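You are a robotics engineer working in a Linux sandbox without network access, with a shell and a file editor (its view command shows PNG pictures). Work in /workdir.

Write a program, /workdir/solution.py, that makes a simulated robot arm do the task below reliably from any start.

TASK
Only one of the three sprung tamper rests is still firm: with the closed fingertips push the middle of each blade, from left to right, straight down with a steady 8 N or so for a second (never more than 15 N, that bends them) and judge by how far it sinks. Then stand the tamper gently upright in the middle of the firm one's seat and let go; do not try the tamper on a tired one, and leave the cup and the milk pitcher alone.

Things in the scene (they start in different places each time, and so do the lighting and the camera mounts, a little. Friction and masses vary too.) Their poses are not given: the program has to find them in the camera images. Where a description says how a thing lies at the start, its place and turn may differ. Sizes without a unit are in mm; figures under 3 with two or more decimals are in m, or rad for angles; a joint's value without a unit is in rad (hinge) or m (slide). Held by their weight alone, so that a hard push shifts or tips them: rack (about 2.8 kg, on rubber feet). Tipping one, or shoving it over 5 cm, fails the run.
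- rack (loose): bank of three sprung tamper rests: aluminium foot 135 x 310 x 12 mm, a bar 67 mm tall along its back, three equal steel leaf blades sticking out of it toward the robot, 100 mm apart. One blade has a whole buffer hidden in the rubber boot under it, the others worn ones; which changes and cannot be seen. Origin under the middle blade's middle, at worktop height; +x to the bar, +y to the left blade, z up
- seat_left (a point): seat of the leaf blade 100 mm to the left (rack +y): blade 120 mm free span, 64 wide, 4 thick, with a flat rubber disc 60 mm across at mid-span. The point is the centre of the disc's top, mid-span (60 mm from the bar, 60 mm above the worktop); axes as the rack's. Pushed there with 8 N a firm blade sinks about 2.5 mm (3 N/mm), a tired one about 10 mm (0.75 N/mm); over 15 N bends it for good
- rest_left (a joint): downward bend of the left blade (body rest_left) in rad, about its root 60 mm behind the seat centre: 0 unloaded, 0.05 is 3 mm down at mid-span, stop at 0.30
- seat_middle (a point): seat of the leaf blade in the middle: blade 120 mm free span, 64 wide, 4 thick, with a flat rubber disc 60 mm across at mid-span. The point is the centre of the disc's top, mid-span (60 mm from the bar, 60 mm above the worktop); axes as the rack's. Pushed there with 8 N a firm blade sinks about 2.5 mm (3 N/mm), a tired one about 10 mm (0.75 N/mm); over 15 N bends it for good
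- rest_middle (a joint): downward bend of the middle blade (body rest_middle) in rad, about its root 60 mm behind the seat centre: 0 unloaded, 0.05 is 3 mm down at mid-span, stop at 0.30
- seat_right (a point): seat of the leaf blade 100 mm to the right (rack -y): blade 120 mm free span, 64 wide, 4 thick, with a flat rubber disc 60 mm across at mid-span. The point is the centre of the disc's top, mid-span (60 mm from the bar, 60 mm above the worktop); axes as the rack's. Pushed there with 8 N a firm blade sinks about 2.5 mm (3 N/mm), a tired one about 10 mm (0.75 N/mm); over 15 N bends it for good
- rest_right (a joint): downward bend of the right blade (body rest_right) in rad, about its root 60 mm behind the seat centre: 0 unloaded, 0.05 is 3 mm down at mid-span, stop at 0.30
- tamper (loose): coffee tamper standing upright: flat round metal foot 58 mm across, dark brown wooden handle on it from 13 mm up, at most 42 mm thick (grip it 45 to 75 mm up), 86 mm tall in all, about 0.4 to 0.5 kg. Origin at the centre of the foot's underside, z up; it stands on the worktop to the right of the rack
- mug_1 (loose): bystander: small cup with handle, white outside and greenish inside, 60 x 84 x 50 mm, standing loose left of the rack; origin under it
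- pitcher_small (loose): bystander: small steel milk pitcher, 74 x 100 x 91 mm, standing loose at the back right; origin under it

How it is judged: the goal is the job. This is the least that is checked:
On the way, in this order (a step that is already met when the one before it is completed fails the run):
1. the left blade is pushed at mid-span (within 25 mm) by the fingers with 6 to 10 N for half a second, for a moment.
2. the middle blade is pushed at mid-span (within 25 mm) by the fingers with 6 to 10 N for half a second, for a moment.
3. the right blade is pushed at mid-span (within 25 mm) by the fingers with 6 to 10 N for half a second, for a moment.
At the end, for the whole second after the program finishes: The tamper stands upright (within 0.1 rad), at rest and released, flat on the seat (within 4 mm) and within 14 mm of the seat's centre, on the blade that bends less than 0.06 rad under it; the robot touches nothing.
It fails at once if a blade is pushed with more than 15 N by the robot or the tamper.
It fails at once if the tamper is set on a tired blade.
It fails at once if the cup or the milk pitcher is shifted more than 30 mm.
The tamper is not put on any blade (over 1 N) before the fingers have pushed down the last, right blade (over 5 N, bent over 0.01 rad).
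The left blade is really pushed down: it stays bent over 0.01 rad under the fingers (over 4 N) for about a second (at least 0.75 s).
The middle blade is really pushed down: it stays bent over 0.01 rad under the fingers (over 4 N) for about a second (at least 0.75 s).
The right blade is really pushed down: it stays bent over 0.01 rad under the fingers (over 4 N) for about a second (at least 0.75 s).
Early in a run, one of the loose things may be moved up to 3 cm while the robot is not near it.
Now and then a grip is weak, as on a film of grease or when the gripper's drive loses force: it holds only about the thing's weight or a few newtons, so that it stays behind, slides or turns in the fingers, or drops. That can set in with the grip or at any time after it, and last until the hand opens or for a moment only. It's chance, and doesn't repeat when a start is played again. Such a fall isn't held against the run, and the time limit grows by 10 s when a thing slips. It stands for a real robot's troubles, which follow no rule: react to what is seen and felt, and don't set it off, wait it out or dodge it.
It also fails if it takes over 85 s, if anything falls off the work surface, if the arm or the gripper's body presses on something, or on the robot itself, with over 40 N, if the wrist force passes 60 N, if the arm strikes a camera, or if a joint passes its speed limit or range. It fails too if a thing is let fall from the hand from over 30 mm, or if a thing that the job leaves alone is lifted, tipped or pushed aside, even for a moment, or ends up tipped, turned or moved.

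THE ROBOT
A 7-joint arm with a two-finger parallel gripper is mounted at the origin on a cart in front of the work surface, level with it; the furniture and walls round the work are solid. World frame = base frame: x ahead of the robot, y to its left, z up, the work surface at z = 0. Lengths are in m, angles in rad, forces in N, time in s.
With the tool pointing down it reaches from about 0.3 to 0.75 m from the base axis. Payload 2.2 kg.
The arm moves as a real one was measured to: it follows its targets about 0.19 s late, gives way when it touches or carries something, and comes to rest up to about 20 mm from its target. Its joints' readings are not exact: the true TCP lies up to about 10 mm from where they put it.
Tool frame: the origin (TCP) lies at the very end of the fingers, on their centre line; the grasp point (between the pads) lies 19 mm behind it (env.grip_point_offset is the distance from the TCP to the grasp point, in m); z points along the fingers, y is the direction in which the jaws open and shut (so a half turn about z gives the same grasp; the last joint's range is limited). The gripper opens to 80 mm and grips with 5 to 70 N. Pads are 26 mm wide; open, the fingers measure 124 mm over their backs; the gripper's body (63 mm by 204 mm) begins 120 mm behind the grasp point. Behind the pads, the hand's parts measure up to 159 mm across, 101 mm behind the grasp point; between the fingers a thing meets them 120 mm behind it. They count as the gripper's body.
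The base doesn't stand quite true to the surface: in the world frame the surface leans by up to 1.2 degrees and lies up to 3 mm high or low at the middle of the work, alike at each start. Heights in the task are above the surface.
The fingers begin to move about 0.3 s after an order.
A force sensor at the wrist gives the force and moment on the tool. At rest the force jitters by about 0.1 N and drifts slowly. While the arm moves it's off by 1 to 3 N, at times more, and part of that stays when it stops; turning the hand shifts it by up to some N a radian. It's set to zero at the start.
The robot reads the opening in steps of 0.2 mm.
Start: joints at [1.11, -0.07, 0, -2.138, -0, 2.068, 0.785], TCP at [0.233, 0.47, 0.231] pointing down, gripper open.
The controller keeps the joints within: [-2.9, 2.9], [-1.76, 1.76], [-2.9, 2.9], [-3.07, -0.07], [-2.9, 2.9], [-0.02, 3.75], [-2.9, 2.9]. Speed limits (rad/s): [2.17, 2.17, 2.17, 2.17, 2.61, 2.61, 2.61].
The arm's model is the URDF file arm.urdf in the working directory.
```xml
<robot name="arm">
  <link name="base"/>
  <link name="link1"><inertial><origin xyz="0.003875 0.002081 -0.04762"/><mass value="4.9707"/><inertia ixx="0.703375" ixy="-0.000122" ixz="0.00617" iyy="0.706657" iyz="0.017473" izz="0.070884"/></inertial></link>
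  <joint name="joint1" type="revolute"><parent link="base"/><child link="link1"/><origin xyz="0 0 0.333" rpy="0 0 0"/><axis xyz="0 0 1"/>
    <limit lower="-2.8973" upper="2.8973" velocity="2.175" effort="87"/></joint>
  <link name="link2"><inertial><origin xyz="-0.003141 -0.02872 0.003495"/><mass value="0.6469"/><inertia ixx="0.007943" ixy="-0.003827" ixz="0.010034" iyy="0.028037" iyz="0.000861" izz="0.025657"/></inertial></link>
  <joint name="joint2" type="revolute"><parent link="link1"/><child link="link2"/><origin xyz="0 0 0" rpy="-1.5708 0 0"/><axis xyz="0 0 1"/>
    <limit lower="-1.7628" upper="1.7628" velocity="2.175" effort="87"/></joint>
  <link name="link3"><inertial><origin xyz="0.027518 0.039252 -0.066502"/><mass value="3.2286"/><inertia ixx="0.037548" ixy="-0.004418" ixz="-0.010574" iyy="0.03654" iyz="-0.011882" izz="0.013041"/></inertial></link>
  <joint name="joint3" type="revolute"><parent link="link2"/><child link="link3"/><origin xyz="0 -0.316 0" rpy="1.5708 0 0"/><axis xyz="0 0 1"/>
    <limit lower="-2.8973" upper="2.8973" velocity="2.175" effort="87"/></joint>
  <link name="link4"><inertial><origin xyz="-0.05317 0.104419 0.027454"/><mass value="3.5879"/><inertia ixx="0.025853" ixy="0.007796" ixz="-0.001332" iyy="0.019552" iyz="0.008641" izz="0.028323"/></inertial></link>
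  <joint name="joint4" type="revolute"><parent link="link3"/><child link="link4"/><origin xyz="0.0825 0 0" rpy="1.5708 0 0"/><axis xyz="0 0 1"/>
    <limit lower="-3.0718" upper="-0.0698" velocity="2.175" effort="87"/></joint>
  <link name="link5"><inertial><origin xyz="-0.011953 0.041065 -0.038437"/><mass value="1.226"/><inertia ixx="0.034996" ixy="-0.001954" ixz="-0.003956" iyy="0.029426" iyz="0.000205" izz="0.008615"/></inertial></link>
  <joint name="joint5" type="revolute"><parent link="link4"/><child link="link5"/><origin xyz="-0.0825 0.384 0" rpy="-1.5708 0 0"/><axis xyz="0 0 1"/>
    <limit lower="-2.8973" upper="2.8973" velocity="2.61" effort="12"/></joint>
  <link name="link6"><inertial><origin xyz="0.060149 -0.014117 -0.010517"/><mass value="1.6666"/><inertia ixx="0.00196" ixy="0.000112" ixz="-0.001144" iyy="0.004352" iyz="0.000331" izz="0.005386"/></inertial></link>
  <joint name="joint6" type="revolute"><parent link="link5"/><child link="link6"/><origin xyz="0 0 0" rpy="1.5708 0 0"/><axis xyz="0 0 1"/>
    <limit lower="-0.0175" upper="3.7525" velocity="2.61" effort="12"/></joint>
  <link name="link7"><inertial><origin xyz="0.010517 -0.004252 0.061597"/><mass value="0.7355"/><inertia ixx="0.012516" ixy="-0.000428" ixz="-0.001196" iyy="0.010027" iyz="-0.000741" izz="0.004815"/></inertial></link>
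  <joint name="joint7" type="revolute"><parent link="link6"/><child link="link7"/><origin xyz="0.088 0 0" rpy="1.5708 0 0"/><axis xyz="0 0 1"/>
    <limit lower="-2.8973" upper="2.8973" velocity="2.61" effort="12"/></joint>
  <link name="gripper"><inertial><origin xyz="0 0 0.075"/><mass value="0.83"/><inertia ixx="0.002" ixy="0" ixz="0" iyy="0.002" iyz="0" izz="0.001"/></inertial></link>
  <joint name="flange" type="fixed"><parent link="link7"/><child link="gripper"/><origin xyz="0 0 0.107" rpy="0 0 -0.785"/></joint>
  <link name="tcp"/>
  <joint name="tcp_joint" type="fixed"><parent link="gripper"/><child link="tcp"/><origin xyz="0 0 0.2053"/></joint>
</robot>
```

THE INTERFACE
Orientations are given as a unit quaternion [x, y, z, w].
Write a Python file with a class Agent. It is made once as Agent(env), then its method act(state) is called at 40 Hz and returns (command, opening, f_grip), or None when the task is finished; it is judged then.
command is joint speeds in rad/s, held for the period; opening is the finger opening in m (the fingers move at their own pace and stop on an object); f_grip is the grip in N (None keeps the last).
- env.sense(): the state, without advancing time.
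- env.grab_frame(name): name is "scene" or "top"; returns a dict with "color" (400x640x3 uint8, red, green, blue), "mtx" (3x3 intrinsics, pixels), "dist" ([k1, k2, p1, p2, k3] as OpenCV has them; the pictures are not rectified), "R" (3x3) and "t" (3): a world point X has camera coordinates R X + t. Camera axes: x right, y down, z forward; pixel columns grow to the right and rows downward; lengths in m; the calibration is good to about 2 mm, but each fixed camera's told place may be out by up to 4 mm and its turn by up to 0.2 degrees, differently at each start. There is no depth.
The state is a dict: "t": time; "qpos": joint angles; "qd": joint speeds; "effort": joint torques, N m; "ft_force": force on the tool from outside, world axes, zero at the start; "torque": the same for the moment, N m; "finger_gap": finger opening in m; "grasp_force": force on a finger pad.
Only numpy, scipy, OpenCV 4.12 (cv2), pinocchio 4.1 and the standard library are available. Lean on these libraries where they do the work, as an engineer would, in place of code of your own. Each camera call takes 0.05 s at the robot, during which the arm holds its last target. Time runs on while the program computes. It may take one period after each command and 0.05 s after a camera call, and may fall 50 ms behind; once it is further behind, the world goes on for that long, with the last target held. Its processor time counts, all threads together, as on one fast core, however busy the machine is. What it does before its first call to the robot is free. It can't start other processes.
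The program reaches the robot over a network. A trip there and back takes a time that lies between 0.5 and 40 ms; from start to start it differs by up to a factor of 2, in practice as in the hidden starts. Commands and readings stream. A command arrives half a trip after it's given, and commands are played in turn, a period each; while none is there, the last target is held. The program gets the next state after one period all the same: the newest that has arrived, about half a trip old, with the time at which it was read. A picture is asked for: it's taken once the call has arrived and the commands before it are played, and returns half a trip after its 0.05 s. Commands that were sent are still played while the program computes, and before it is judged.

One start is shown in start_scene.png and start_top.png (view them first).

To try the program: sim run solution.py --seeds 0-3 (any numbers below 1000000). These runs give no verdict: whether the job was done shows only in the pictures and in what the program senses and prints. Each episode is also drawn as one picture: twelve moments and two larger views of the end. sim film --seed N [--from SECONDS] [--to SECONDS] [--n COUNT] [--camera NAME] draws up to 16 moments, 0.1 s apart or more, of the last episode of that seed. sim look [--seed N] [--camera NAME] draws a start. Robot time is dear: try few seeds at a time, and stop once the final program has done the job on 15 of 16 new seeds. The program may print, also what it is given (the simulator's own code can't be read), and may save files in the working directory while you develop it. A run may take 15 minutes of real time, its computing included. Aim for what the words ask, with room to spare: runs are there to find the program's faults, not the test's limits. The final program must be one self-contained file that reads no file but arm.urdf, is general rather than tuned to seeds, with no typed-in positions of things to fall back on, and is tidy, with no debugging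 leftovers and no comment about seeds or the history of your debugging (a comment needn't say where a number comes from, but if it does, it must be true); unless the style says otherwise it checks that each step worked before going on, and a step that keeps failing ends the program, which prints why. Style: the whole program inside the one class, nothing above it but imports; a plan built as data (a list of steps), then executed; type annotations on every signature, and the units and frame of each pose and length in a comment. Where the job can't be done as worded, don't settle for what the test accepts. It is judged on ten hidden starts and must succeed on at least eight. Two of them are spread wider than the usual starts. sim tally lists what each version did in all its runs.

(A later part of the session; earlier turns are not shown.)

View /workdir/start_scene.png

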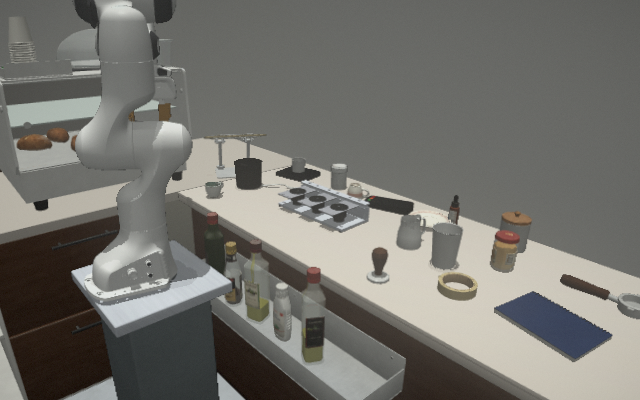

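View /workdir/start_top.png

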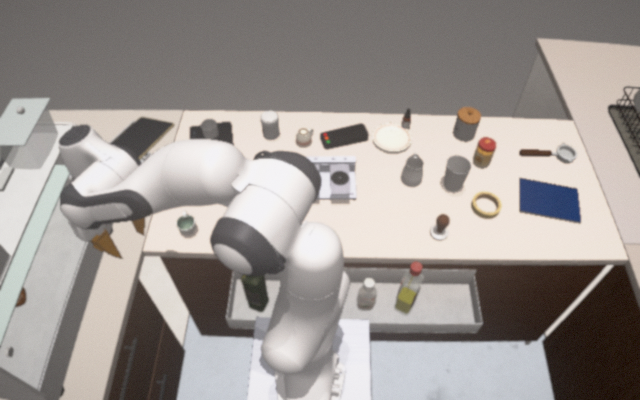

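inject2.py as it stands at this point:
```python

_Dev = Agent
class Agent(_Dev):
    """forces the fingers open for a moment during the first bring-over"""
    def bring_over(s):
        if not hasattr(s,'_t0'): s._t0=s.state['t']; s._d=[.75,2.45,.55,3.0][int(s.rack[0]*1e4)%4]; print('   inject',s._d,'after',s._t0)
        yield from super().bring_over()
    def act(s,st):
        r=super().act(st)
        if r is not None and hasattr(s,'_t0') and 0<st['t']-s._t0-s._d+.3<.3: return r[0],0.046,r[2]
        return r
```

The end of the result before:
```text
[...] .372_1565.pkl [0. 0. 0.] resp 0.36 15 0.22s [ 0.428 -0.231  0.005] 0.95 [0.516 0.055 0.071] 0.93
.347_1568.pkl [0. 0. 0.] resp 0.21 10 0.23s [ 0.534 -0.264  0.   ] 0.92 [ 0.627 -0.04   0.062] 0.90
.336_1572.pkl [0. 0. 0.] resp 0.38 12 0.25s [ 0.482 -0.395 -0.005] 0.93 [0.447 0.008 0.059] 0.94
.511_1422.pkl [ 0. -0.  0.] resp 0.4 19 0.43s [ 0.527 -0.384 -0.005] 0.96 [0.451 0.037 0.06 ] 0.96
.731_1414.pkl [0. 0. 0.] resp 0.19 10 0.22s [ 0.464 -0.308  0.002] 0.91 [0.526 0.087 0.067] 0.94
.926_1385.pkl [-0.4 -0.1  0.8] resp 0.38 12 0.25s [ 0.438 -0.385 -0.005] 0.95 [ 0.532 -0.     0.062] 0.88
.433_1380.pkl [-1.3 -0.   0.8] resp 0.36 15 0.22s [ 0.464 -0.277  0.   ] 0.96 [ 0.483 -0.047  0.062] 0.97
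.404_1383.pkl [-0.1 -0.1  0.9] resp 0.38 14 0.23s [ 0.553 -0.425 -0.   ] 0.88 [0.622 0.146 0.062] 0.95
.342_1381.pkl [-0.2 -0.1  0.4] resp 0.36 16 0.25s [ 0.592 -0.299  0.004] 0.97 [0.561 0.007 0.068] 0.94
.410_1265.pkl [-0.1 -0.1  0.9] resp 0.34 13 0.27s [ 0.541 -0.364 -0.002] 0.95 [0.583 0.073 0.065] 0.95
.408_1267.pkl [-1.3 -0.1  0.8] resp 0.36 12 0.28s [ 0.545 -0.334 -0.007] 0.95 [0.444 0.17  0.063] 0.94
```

```bash
cd /workdir; cat solution.py devtail.py > dev.py; sed -i 's/\[.75,2.45,.55,3.0\]/[.75,2.45,.55,3.0]/' inject2.py; cat dev.py inject2.py > devdrop.py;  sim run devdrop.py --seeds 15-16 | grep -v "^       \(rack\|offset\)"; sed -i 's/\[.75,2.45,.55,3.0\]/[.7,.7,.7,.7]/' devdrop.py; sim run devdrop.py --seeds 19-20 | grep -v "^       \(rack\|offset\)"; awk 'length>100{print FILENAME": "FNR}' solution.py
```

```bash
cd /workdir; sed -n 1,400p solution.py
```

```text
seed 15: ran (48.66 s, 1.32 s of it while the program computed)
  peaks (forces smoothed over 0.04 s; joint_speed as a share of its limit): {'wrist_N': 8.19, 'joint_speed': 0.83}
  printed:
    [  2.2 s] rack at [ 0.524 -0.06   0.059] m, turned -0.28 rad
    [ 13.1 s] left blade sinks 10.1 mm
    [ 19.9 s] middle blade sinks 3.0 mm
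    [ 27.9 s] right blade sinks 10.9 mm
    [ 27.9 s] the middle blade is the firm one
       tamper [ 476.  -369.5   -8.5] 0.92
    [ 27.9 s] tamper at [ 0.476 -0.37  -0.009] m
    [ 36.7 s] holding the tamper, 4.0 N
       inject 3.0 after 40.8333
    [ 43.9 s] 'set down' failed: the tamper is not in the fingers
       tamper [518.4 -62.8  56.1] 0.96
    [ 46.6 s] tamper at [ 0.518 -0.063  0.056] m
    [ 47.3 s] tamper 4.4 mm from the seat's centre
    [ 47.3 s] done: the tamper stands on the middle rest
        data/r1799226596.065_2159.pkl lane 0.135 False gripyaw 0.4
seed 16: ran (51.43 s, 1.46 s of it while the program computed)
  peaks (forces smoothed over 0.04 s; joint_speed as a share of its limit): {'wrist_N': 8.15, 'joint_speed': 0.83}
  printed:
    [  2.2 s] rack at [ 0.608 -0.033  0.066] m, turned -0.10 rad
    [ 13.1 s] left blade sinks 3.4 mm
    [ 21.0 s] middle blade sinks 11.6 mm
    [ 28.9 s] right blade sinks 11.7 mm
    [ 29.0 s] the left blade is the firm one
       tamper [ 509.7 -447.9   -2.4] 0.96
    [ 29.0 s] tamper at [ 0.51  -0.448 -0.002] m
    [ 38.6 s] holding the tamper, 4.4 N
       inject 2.45 after 44.55
    [ 47.1 s] 'bring over' failed: the tamper is not in the fingers
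       tamper [617.9  67.4  63.8] 0.97
    [ 49.5 s] tamper at [0.618 0.067 0.064] m
    [ 50.0 s] tamper 2.3 mm from the seat's centre
    [ 50.0 s] done: the tamper stands on the left rest
        data/r1799226596.074_2161.pkl lane -0.115 False gripyaw 0.2
seed 15 drawn, picture: /workdir/pics/film_27_15.png
seed 16 drawn, picture: /workdir/pics/film_27_16.png
2 run
seed 19: ran (53.98 s, 2.67 s of it while the program computed)
  peaks (forces smoothed over 0.04 s; joint_speed as a share of its limit): {'wrist_N': 8.22, 'joint_speed': 0.83}
  printed:
    [  2.2 s] rack at [ 0.553 -0.022  0.058] m, turned -0.27 rad
    [ 12.1 s] left blade sinks 2.8 mm
    [ 20.0 s] middle blade sinks 10.7 mm
    [ 27.6 s] right blade sinks 9.4 mm
    [ 27.7 s] the left blade is the firm one
       tamper [ 572.  -304.3   -7.9] 0.97
    [ 27.7 s] tamper at [ 0.572 -0.304 -0.008] m
    [ 36.2 s] holding the tamper, 4.6 N
       inject 0.7 after 41.8917
    [ 42.6 s] 'bring over' failed: the grip is slipping
       tamper [613.7  64.7  74.6] 0.13
       tamper [ 503.  -552.5   20.7] 0.09
    [ 47.5 s] 'find the tamper' failed: no upright tamper in sight (0.09)
       tamper [608.9 528.7   9. ] 0.25
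       tamper [617.5 546.3 -22.2] 0.29
    [ 49.1 s] 'find the tamper' failed: no upright tamper in sight (0.29)
       tamper [646.4 436.3 -14. ] 0.25
       tamper [599.1 421.3  20.8] 0.15
    [ 50.6 s] 'find the tamper' failed: no upright tamper in sight (0.15)
       tamper [569.3 418.3  13.6] 0.22
       tamper [569.5 425.3  -2.6] 0.23
    [ 52.3 s] 'find the tamper' failed: no upright tamper in sight (0.23)
    [ 52.3 s] giving up, as 'find the tamper' keeps failing: no upright tamper in sight (0.23)
        data/r1799226672.323_2200.pkl lane -0.115 True gripyaw 0.2
seed 20: ran (55.97 s, 3.15 s of it while the program computed)
  peaks (forces smoothed over 0.04 s; joint_speed as a share of its limit): {'wrist_N': 7.94, 'joint_speed': 0.83}
  printed:
    [  2.2 s] rack at [ 0.625 -0.076  0.064] m, turned 0.01 rad
    [ 14.4 s] left blade sinks 10.0 mm
    [ 21.6 s] middle blade sinks 3.3 mm
    [ 30.5 s] right blade sinks 10.7 mm
    [ 30.6 s] the middle blade is the firm one
       tamper [ 4.573e+02 -3.292e+02  3.000e-01] 0.81
    [ 30.6 s] tamper at [ 0.457 -0.329  0.   ] m
    [ 39.0 s] holding the tamper, 3.7 N
       inject 0.7 after 42.7167
    [ 43.5 s] 'bring over' failed: the grip is slipping
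       tamper [ 692.  -156.9   23.2] 0.28
       tamper [565.6 419.6   1.4] 0.25
    [ 49.1 s] 'find the tamper' failed: no upright tamper in sight (0.25)
       tamper [578.6 432.2 -19.5] 0.22
       tamper [695.4  66.2  53.6] 0.16
    [ 50.7 s] 'find the tamper' failed: no upright tamper in sight (0.16)
       tamper [607.9 505.9 -21.5] 0.25
       tamper [580.5 415.7  20.3] 0.22
    [ 52.5 s] 'find the tamper' failed: no upright tamper in sight (0.22)
       tamper [564.6 420.3   2.9] 0.21
       tamper [572.2 421.8  -4.7] 0.22
    [ 54.1 s] 'find the tamper' failed: no upright tamper in sight (0.22)
    [ 54.1 s] giving up, as 'find the tamper' keeps failing: no upright tamper in sight (0.22)
        data/r1799226672.355_2199.pkl lane -0.115 True gripyaw 0.0
seed 19 drawn, picture: /workdir/pics/film_29_19.png
seed 20 drawn, picture: /workdir/pics/film_29_20.png
2 run
solution.py: 741
solution.py: 840
```

```text
import itertools
from collections import deque
from typing import Any, Callable, Generator, Iterator, NamedTuple

import cv2
import numpy as np
import pinocchio as pin
from scipy.ndimage import uniform_filter1d


class Agent:
    """Pushes three sprung rests, finds the firm one and stands the tamper on it.

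    Units are m, rad, N and s throughout. Two frames are used, both with the base's axes:
      seen frame: where the two cameras put a thing;
      arm frame:  where the joint readings put the TCP.
    The fingers are looked at next to each goal, which gives the local offset between the two.
    A yaw is a turn about world z; at hand yaw 0 the jaws open along world y.
    """

    class Step(NamedTuple):
        name: str
        action: Callable[..., Iterator[None]]  # yields once per control period
        args: tuple = ()
        retry_from: str = ""  # step to go back to after a failure; the same one if empty
        skip_if: Callable[[], bool] | None = None  # true when there is nothing for it to do

    class View(NamedTuple):
        frame: dict  # calibration, as grab_frame gives it
        rgb: np.ndarray  # picture, scaled so that the worktop is (1, 1, 1)

    class StepFailed(Exception):
        """A step's check did not pass; the message says why."""

    # Things: lengths in m, each in its own frame as the task defines it
    SEAT_Y = {"left": 0.1, "middle": 0.0, "right": -0.1}
    SEAT_HEIGHT = 0.060
    SEAT_RADIUS = 0.030
    BAR = ((0.06, 0.08), (-0.155, 0.155), (0.0, 0.067))  # extent along x, y and z
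    KNOB_HEIGHT = 0.065  # the handle's thickest part
    HANDLE = ((0.013, 0.008), (0.030, 0.010), (0.050, 0.015), (0.065, 0.019),
              (0.076, 0.019), (0.086, 0.012))  # (height, radius)
    FINGER = ((0.0, 0.001), (0.05, 0.025), (0.08, 0.037))  # (distance from the tip, thickness)
    PAD_HALF_WIDTH = 0.013

    # Arm
    PERIOD = 0.025  # s
    LAG_PERIODS = 8  # how late the arm follows its targets
    STIFFNESS = 900.0  # N/m, roughly how the TCP gives way in contact
    TRIM_RATE = 3.0  # 1/s, integral action against friction and sag
    TRIM_LIMIT = np.array([0.03, 0.03, 0.03, 0.1, 0.1, 0.1])  # m and rad, world axes
    JOINT_SPEED = 1.8  # rad/s
    JOINT_MARGIN = 0.03  # rad, kept from the ends of the ranges
    ELBOW_OUT = 0.2  # m, left of the base-to-TCP plane: out of the top camera's way
    SURVEY_JOINTS = np.array([2.3, 0.785, -1.805, -1.97, 0.765, 1.695, 0.475])  # rad, clear view
    REACH = (0.3, 0.8)  # m from the base axis, where things are searched for

    # Job
    PUSH_FORCE = 8.0  # N
    PUSH_SPEED = 0.013  # m/s
    PUSH_TIME = 1.15  # s
    FORCE_GAIN = 0.0045  # m/s per N of force error
    FIRM_SINK = 0.0055  # m at PUSH_FORCE; a firm blade sinks less, a tired one more
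    GRIP_FORCE = 50.0  # N
    GRIP_HEIGHT = 0.059  # m, grasp point above the tamper's underside
    OPENING = 0.068  # m, round the handle
    HANDLE_GAP = (0.025, 0.048)  # m, finger gap with the handle held
    MIN_WEIGHT = 3.0  # N, felt when the tamper hangs free
    TRAVEL_HEIGHT = 0.2  # m, TCP height that clears everything, the tamper on a seat too
    SKIM_HEIGHT = 0.018  # m, tamper's underside above the worktop, where the way is free
    CARRY_HEIGHT = 0.115  # m, the same where it is not: clears the pitcher
    SEAT_CLEARANCE = 0.024  # m, tamper's underside above the seat on the way in: clears the bar
    LANE_X = (-0.115, 0.135)  # m, rack frame: the lanes before the blades and behind the bar
    LANE_START = -0.21  # m, rack y at which the lanes begin
    SEAT_TOLERANCE = 0.008  # m, tamper's axis from the seat's centre
    MIN_MATCH = 0.45  # normalised correlation at which an outline counts as seen
    SURE_MATCH = 0.75  # the same, for an outline that is seen clearly
    MAX_FAILURES = 4  # of any one step

    def __init__(self, env: Any) -> None:
        self.env = env
        self.model = pin.buildModelFromUrdf("arm.urdf")
        self.data = self.model.createData()
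        self.tcp_id = self.model.getFrameId("tcp")
        self.elbow_id = self.model.getJointId("joint4")
        self.tip_height = self.GRIP_HEIGHT - env.grip_point_offset  # m, TCP above the underside

        self.state: dict = {}
        self.q_target = np.zeros(7)  # rad, sum of the commands sent
        self.q_wanted: np.ndarray | None = None  # rad, overrides `ref` in a joint-space move
        self.ref = np.zeros(3)  # m, arm frame: where the TCP should be
        self.yaw = 0.0  # rad, how the hand should be turned
        self.past_refs: deque = deque(maxlen=self.LAG_PERIODS)
        self.trim = np.zeros(6)  # m and rad, world axes, added to `ref` and `yaw`
        self.trim_axes = np.ones(6)  # 1 where the trim may grow, 0 where contact forbids it
        self.forces: deque = deque(maxlen=20)  # N, world axes, newest last
        self.opening = 0.0  # m

        self.worktop_rgb: dict[str, np.ndarray] = {}
        self.recent_views: deque = deque(maxlen=8)
        self.offset = np.zeros(3)  # m, seen frame minus arm frame at the fingers
        self.rack = np.zeros(3)  # m, seen frame: centre of the middle seat
        self.rack_yaw = 0.0  # rad
        self.lane = 0.0  # m, rack x along which the tamper is carried
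        self.seat_touch: dict[str, np.ndarray] = {}  # m, arm frame: TCP on each seat's centre
        self.sinks: dict[str, float] = {}  # m at PUSH_FORCE
        self.firm = ""
        self.tamper = np.zeros(3)  # m, seen frame: centre of the foot's underside
        self.miss = np.inf  # m, from where the tamper was found to the firm seat's centre
        self.grip_yaw = 0.0  # rad
        self.grip_gap = 0.0  # m, finger gap when the handle was gripped
        self.empty_force = 0.0  # N, upward wrist force before the grip
        self.weight = 0.0  # N, the tamper's, as felt
        self.way_is_free = False
        self.refuge = np.zeros(3)  # m, arm frame: TCP at which the tamper can be put down

        step = self.Step
        again = "find the tamper"
        self.plan = [
            step("clear the view", self.clear_view),
            step("find the rack", self.find_rack),
            step("sight the hand", self.sight_hand),
            step("push left", self.push_blade, ("left",)),
            step("push middle", self.push_blade, ("middle",)),
            step("push right", self.push_blade, ("right",)),
            step("judge", self.judge_blades, retry_from="push left"),
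            step("find the tamper", self.find_tamper),
            step("reach", self.reach_tamper, retry_from=again, skip_if=self.tamper_in_place),
            step("grip", self.grip_tamper, retry_from=again, skip_if=self.tamper_in_place),
            step("carry", self.carry_tamper, retry_from=again, skip_if=self.tamper_on_seat),
            step("bring over", self.bring_over, retry_from=again, skip_if=self.tamper_in_place),
            step("set down", self.set_down, retry_from=again, skip_if=self.tamper_in_place),
            step("inspect", self.inspect, retry_from=again),
        ]
        self.runner = self.execute()

    # ------------------------------------------------------------------ execution

    def act(self, state: dict) -> tuple[np.ndarray, float, float] | None:
        if not self.state:
            self.q_target = state["qpos"].copy()
        self.state = state
        self.forces.append(state["ft_force"])
        try:
            next(self.runner)
        except StopIteration:
            return None
        wanted = self.servo() if self.q_wanted is None else self.q_wanted
        speed = (wanted - self.q_target) / self.PERIOD
        speed /= max(1.0, np.abs(speed).max() / self.JOINT_SPEED)
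        self.q_target = self.q_target + speed * self.PERIOD
        return speed, self.opening, self.GRIP_FORCE

    def execute(self) -> Iterator[None]:
        names = [step.name for step in self.plan]
        failures = dict.fromkeys(names, 0)
        index = 0
        while index < len(self.plan):
            step = self.plan[index]
            try:
                if not (step.skip_if and step.skip_if()):
                    yield from step.action(*step.args)
                index += 1
            except self.StepFailed as why:
                failures[step.name] += 1
                self.report(f"'{step.name}' failed: {why}")
                if failures[step.name] >= self.MAX_FAILURES:
                    self.report(f"giving up, as '{step.name}' keeps failing: {why}")
                    return
                yield from self.withdraw()
                index = names.index(step.retry_from or step.name)
        self.report(f"done: the tamper stands on the {self.firm} rest")

    def report(self, text: str) -> None:
        print(f"[{self.state['t']:5.1f} s] {text}")

    def require(self, condition: bool, why: str) -> None:
        if not condition:
            raise self.StepFailed(why)

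    # ------------------------------------------------------------------ steps

    def clear_view(self) -> Iterator[None]:
        """Swing the elbow out; the shoulder turns before it bends, so the hand stays high."""
        start, end = self.q_target.copy(), self.SURVEY_JOINTS
        via = np.array([end[0], start[1], end[2], start[3] + 0.2, *start[4:]])
        for u in self.ease(1.9):
            self.q_wanted = (1 - u) ** 2 * start + 2 * u * (1 - u) * via + u ** 2 * end
            yield
        yield from self.wait(0.25)
        pose = self.tcp(end)
        self.q_wanted, self.ref = None, pose.translation
        self.yaw = np.arctan2(pose.rotation[1, 0], pose.rotation[0, 0])
        self.require(np.abs(self.state["qpos"] - end).max() < 0.15, "the arm did not arrive")

    def find_rack(self) -> Iterator[None]:
        """Look for three dark discs in a row, 100 mm apart."""
        yield from self.wait(0.1)
        views = self.look()
        spots = self.find_spots(views["top"], self.darkness, self.SEAT_HEIGHT)[:16]
        fits = []
        for left, middle, right in itertools.permutations(spots, 3):
            row = left - right
            if (row[1] > abs(row[0]) / 2 and abs(np.linalg.norm(row) - 0.2) < 0.02
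                    and np.linalg.norm((left + right) / 2 - middle) < 0.015):
                fits.append(self.fit_rack(views, middle, np.arctan2(-row[0], row[1]), []))
        self.require(bool(fits), "no row of three seats in the top picture")
        self.rack, self.rack_yaw, match = max(fits, key=lambda fit: fit[2])
        self.require(match > self.MIN_MATCH, f"the seats match poorly ({match:.2f})")
        self.lane = self.choose_lane(views["top"])
        self.report(f"rack at {self.rack.round(3)} m, turned {self.rack_yaw:.2f} rad")

    def sight_hand(self) -> Iterator[None]:
        """Measure the offset over the rack's middle, where both cameras see the fingers."""
        yield from self.move(self.rack - self.offset + self.up(0.08), 0.2, yaw=0.0)
        yield from self.settle(0.008)
        self.require(self.update_offset(self.look()), "the fingers are not to be seen")

    def push_blade(self, name: str) -> Iterator[None]:
        """Push one seat's centre with the closed fingertips and note how far it sinks."""
        yield from self.move(self.seat(name) - self.offset + self.up(0.045), 0.15, yaw=0.0)
        yield from self.settle(0.004)
        views = self.look()
        self.update_offset(views)
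        rack, yaw, match = self.fit_rack(views, self.rack, self.rack_yaw, self.hand_cover())
        if match > self.MIN_MATCH:  # else the arm hides it, and the last sighting stands
            self.rack, self.rack_yaw = rack, yaw
        seat = self.seat(name) - self.offset  # m, arm frame
        yield from self.move(seat + self.up(0.018), 0.06)
        self.trim_axes[2] = 0
        for _ in range(20):  # the sensor's error depends on the motion: zero it on the way down
            self.ref = self.ref - self.up(self.PUSH_SPEED * self.PERIOD)
            yield
        trace = yield from self.press(self.PUSH_FORCE, self.PUSH_TIME, self.PUSH_SPEED,
                                      seat[2] - 0.025, self.force(8))
        yield from self.rise_to(seat[2] + 0.035, 0.08)
        loaded = trace[trace[:, 0] > 1.5]
        slope, height = np.polyfit(loaded[:, 0], loaded[:, 1], 1)
        self.sinks[name] = -slope * self.PUSH_FORCE
        self.seat_touch[name] = np.array([seat[0], seat[1], height])
        self.report(f"{name} blade sinks {self.sinks[name] * 1000:.1f} mm")

    def judge_blades(self) -> Iterator[None]:
        yield
        best, second = sorted(self.sinks, key=self.sinks.get)[:2]
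        self.require(self.sinks[best] < self.FIRM_SINK < self.sinks[second],
                     "not exactly one blade is firm")
        self.firm = best
        self.report(f"the {best} blade is the firm one")

    def find_tamper(self) -> Iterator[None]:
        """Look for the handle, on the worktop or, after a slip, on the rack."""
        self.opening = 0.0
        position, match = self.search_tamper(self.look())
        if match < self.SURE_MATCH:
            yield from self.step_aside()
            position, match = self.search_tamper(self.look())
        self.require(match > self.MIN_MATCH, f"no upright tamper in sight ({match:.2f})")
        self.tamper = position
        self.miss = np.linalg.norm((position - self.seat(self.firm))[:2])
        self.grip_yaw = self.choose_grip_yaw()
        self.way_is_free = self.can_skim()
        self.report(f"tamper at {position.round(3)} m")

    def tamper_on_seat(self) -> bool:
        return self.miss < self.SEAT_RADIUS

    def tamper_in_place(self) -> bool:
        return self.miss < self.SEAT_TOLERANCE

    def reach_tamper(self) -> Iterator[None]:
        """Line the fingers up over the handle by sight, open them and go down round it."""
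        above = self.tamper - self.offset + self.up(self.HANDLE[-1][0] + 0.05)
        yield from self.rise_to(above[2])
        yield from self.move(above, 0.22, yaw=0.0)
        yield from self.settle(0.004)
        views = self.look()
        self.update_offset(views)
        position, match = self.locate_tamper(views, self.tamper, 12)
        self.require(match > self.MIN_MATCH, f"lost sight of the tamper ({match:.2f})")
        self.tamper = position
        base = position - self.offset  # m, arm frame
        self.opening = self.OPENING
        yield from self.move(base + self.up(self.HANDLE[-1][0] + 0.015), 0.05, yaw=self.grip_yaw)
        yield from self.settle(0.003)
        yield from self.wait_for(lambda: self.state["finger_gap"] > self.OPENING - 0.004, 1.0,
                                 "the fingers did not open")
        yield from self.move(base + self.up(self.tip_height), 0.055, watch=self.bump_guard(5.5))
        yield from self.settle(0.002)

    def grip_tamper(self) -> Iterator[None]:
        """Close on the handle, lift it a little and feel whether its weight comes along."""
        self.trim_axes[:] = 0
        self.refuge, self.empty_force = self.ref.copy(), self.force(8)[2]
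        self.opening = 0.0
        yield from self.wait(0.85)
        self.grip_gap = self.state["finger_gap"]
        self.check_tight()
        yield from self.rise_to(self.refuge[2] + self.SKIM_HEIGHT, 0.03)
        yield from self.wait(0.7)
        self.check_tight()
        self.weight = self.empty_force - self.force(8)[2]
        self.require(self.weight > self.MIN_WEIGHT, "the tamper did not come up with the hand")
        self.report(f"holding the tamper, {self.weight:.1f} N")

    def carry_tamper(self) -> Iterator[None]:
        """Go along a lane beside the rack to the firm blade, never over a tired one.

        Where the way is free the tamper skims the worktop, since a fall would topple it.
        """
        seat = self.seat_touch[self.firm]
        ground = seat[2] - self.SEAT_HEIGHT + self.tip_height  # m, TCP with the tamper standing
        entry, end = (point + seat - self.seat(self.firm) for point in self.lane_points())
        if self.way_is_free:
            entry[2], end[2] = self.ref[2], ground + self.SKIM_HEIGHT
            yield from self.follow([entry, end], 0.11, watch=self.watch_skimming)
        else:
            entry[2] = end[2] = ground + self.CARRY_HEIGHT
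            yield from self.follow([np.array([*self.ref[:2], entry[2]]), entry, end], 0.15,
                                   watch=self.check_held)
        self.refuge = np.array([*end[:2], ground])
        yield from self.wait(0.5)
        self.require(self.empty_force - self.force(8)[2] > self.weight / 2,
                     "the tamper has slid down in the fingers")
        self.empty_force = self.force(8)[2] + self.weight

    def bring_over(self) -> Iterator[None]:
        """Rise beside the rack and move in until the tamper hangs just above the firm seat."""
        standing = self.seat_touch[self.firm] + self.up(self.tip_height)  # m, TCP, arm frame
        over = standing + self.up(self.SEAT_CLEARANCE)
        if self.ref[2] < over[2]:
            yield from self.move(np.array([*self.ref[:2], over[2]]), 0.08, watch=self.check_tight)
        self.check_tight()
        bump = self.bump_guard(8.0)

        def watch() -> None:
            if np.linalg.norm((self.tcp().translation - standing)[:2]) < self.SEAT_RADIUS:
                self.refuge = standing
                self.trim_axes[2] = 0
            self.check_held()
            bump()

        yield from self.move(over, 0.1, watch=watch)
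        yield from self.settle(0.004)
        self.check_held()

    def set_down(self) -> Iterator[None]:
        """Lower the tamper until the blade bears its weight, then let go."""
        seat_height = self.seat_touch[self.firm][2]  # m, arm frame
        hanging = np.array([*self.force(8)[:2], self.empty_force - self.weight])  # N
        yield from self.press(self.weight, 0.15, 0.015, seat_height + self.tip_height - 0.02,
                              hanging, self.check_held)
        yield from self.release()
        yield from self.rise_to(seat_height + self.HANDLE[-1][0] + 0.06, 0.06)

    def inspect(self) -> Iterator[None]:
        """See that the tamper stands upright in the middle of the firm seat."""
        yield from self.wait(0.2)
        seat = self.seat(self.firm)
        position, match = self.locate_tamper(self.look(), seat, 8)
        if match < self.SURE_MATCH:
            yield from self.step_aside()
            position, match = self.locate_tamper(self.look(), seat, 8)
        self.require(match > self.MIN_MATCH, f"no upright tamper on the seat ({match:.2f})")
        miss = np.linalg.norm((position - seat)[:2])
        self.report(f"tamper {miss * 1000:.1f} mm from the seat's centre")
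        self.require(miss < self.SEAT_TOLERANCE, "the tamper stands off centre")

    def step_aside(self) -> Iterator[None]:
        """Take the arm out of both cameras' view of the worktop."""
        yield from self.rise_to(self.TRAVEL_HEIGHT)
        yield from self.move(self.tcp(self.SURVEY_JOINTS).translation, 0.25, yaw=0.0)
        yield from self.wait(0.2)

    def withdraw(self) -> Iterator[None]:
        """After a failure: stop, put down what is held, let go and go straight up."""
        self.ref = self.tcp().translation
        self.past_refs.clear()
        self.trim_axes[:] = 0
        yield from self.wait(0.4)
        if self.holding():
            yield from self.put_down()
        if self.state["finger_gap"] > 0.005:
            self.opening = self.OPENING
            yield from self.wait(0.9)
        yield from self.rise_to(self.TRAVEL_HEIGHT, 0.09)

    def put_down(self) -> Iterator[None]:
        """Stand the tamper on the last safe spot, however far it has slid in the fingers."""
        if np.linalg.norm((self.ref - self.refuge)[:2]) > self.SEAT_RADIUS:
            yield from self.rise_to(self.ref[2] + self.SEAT_CLEARANCE)
            yield from self.move(np.array([*self.refuge[:2], self.ref[2]]), 0.1)
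            self.trim_axes[:] = 0
        while self.holding() and self.ref[2] > self.refuge[2] - 0.025:
            near = self.tcp().translation[2] - self.refuge[2] < 0.038
            if near and self.force(4)[2] > self.empty_force - 0.5:
                break
            self.ref = self.ref - self.up((0.025 if near else 0.07) * self.PERIOD)
            yield
```

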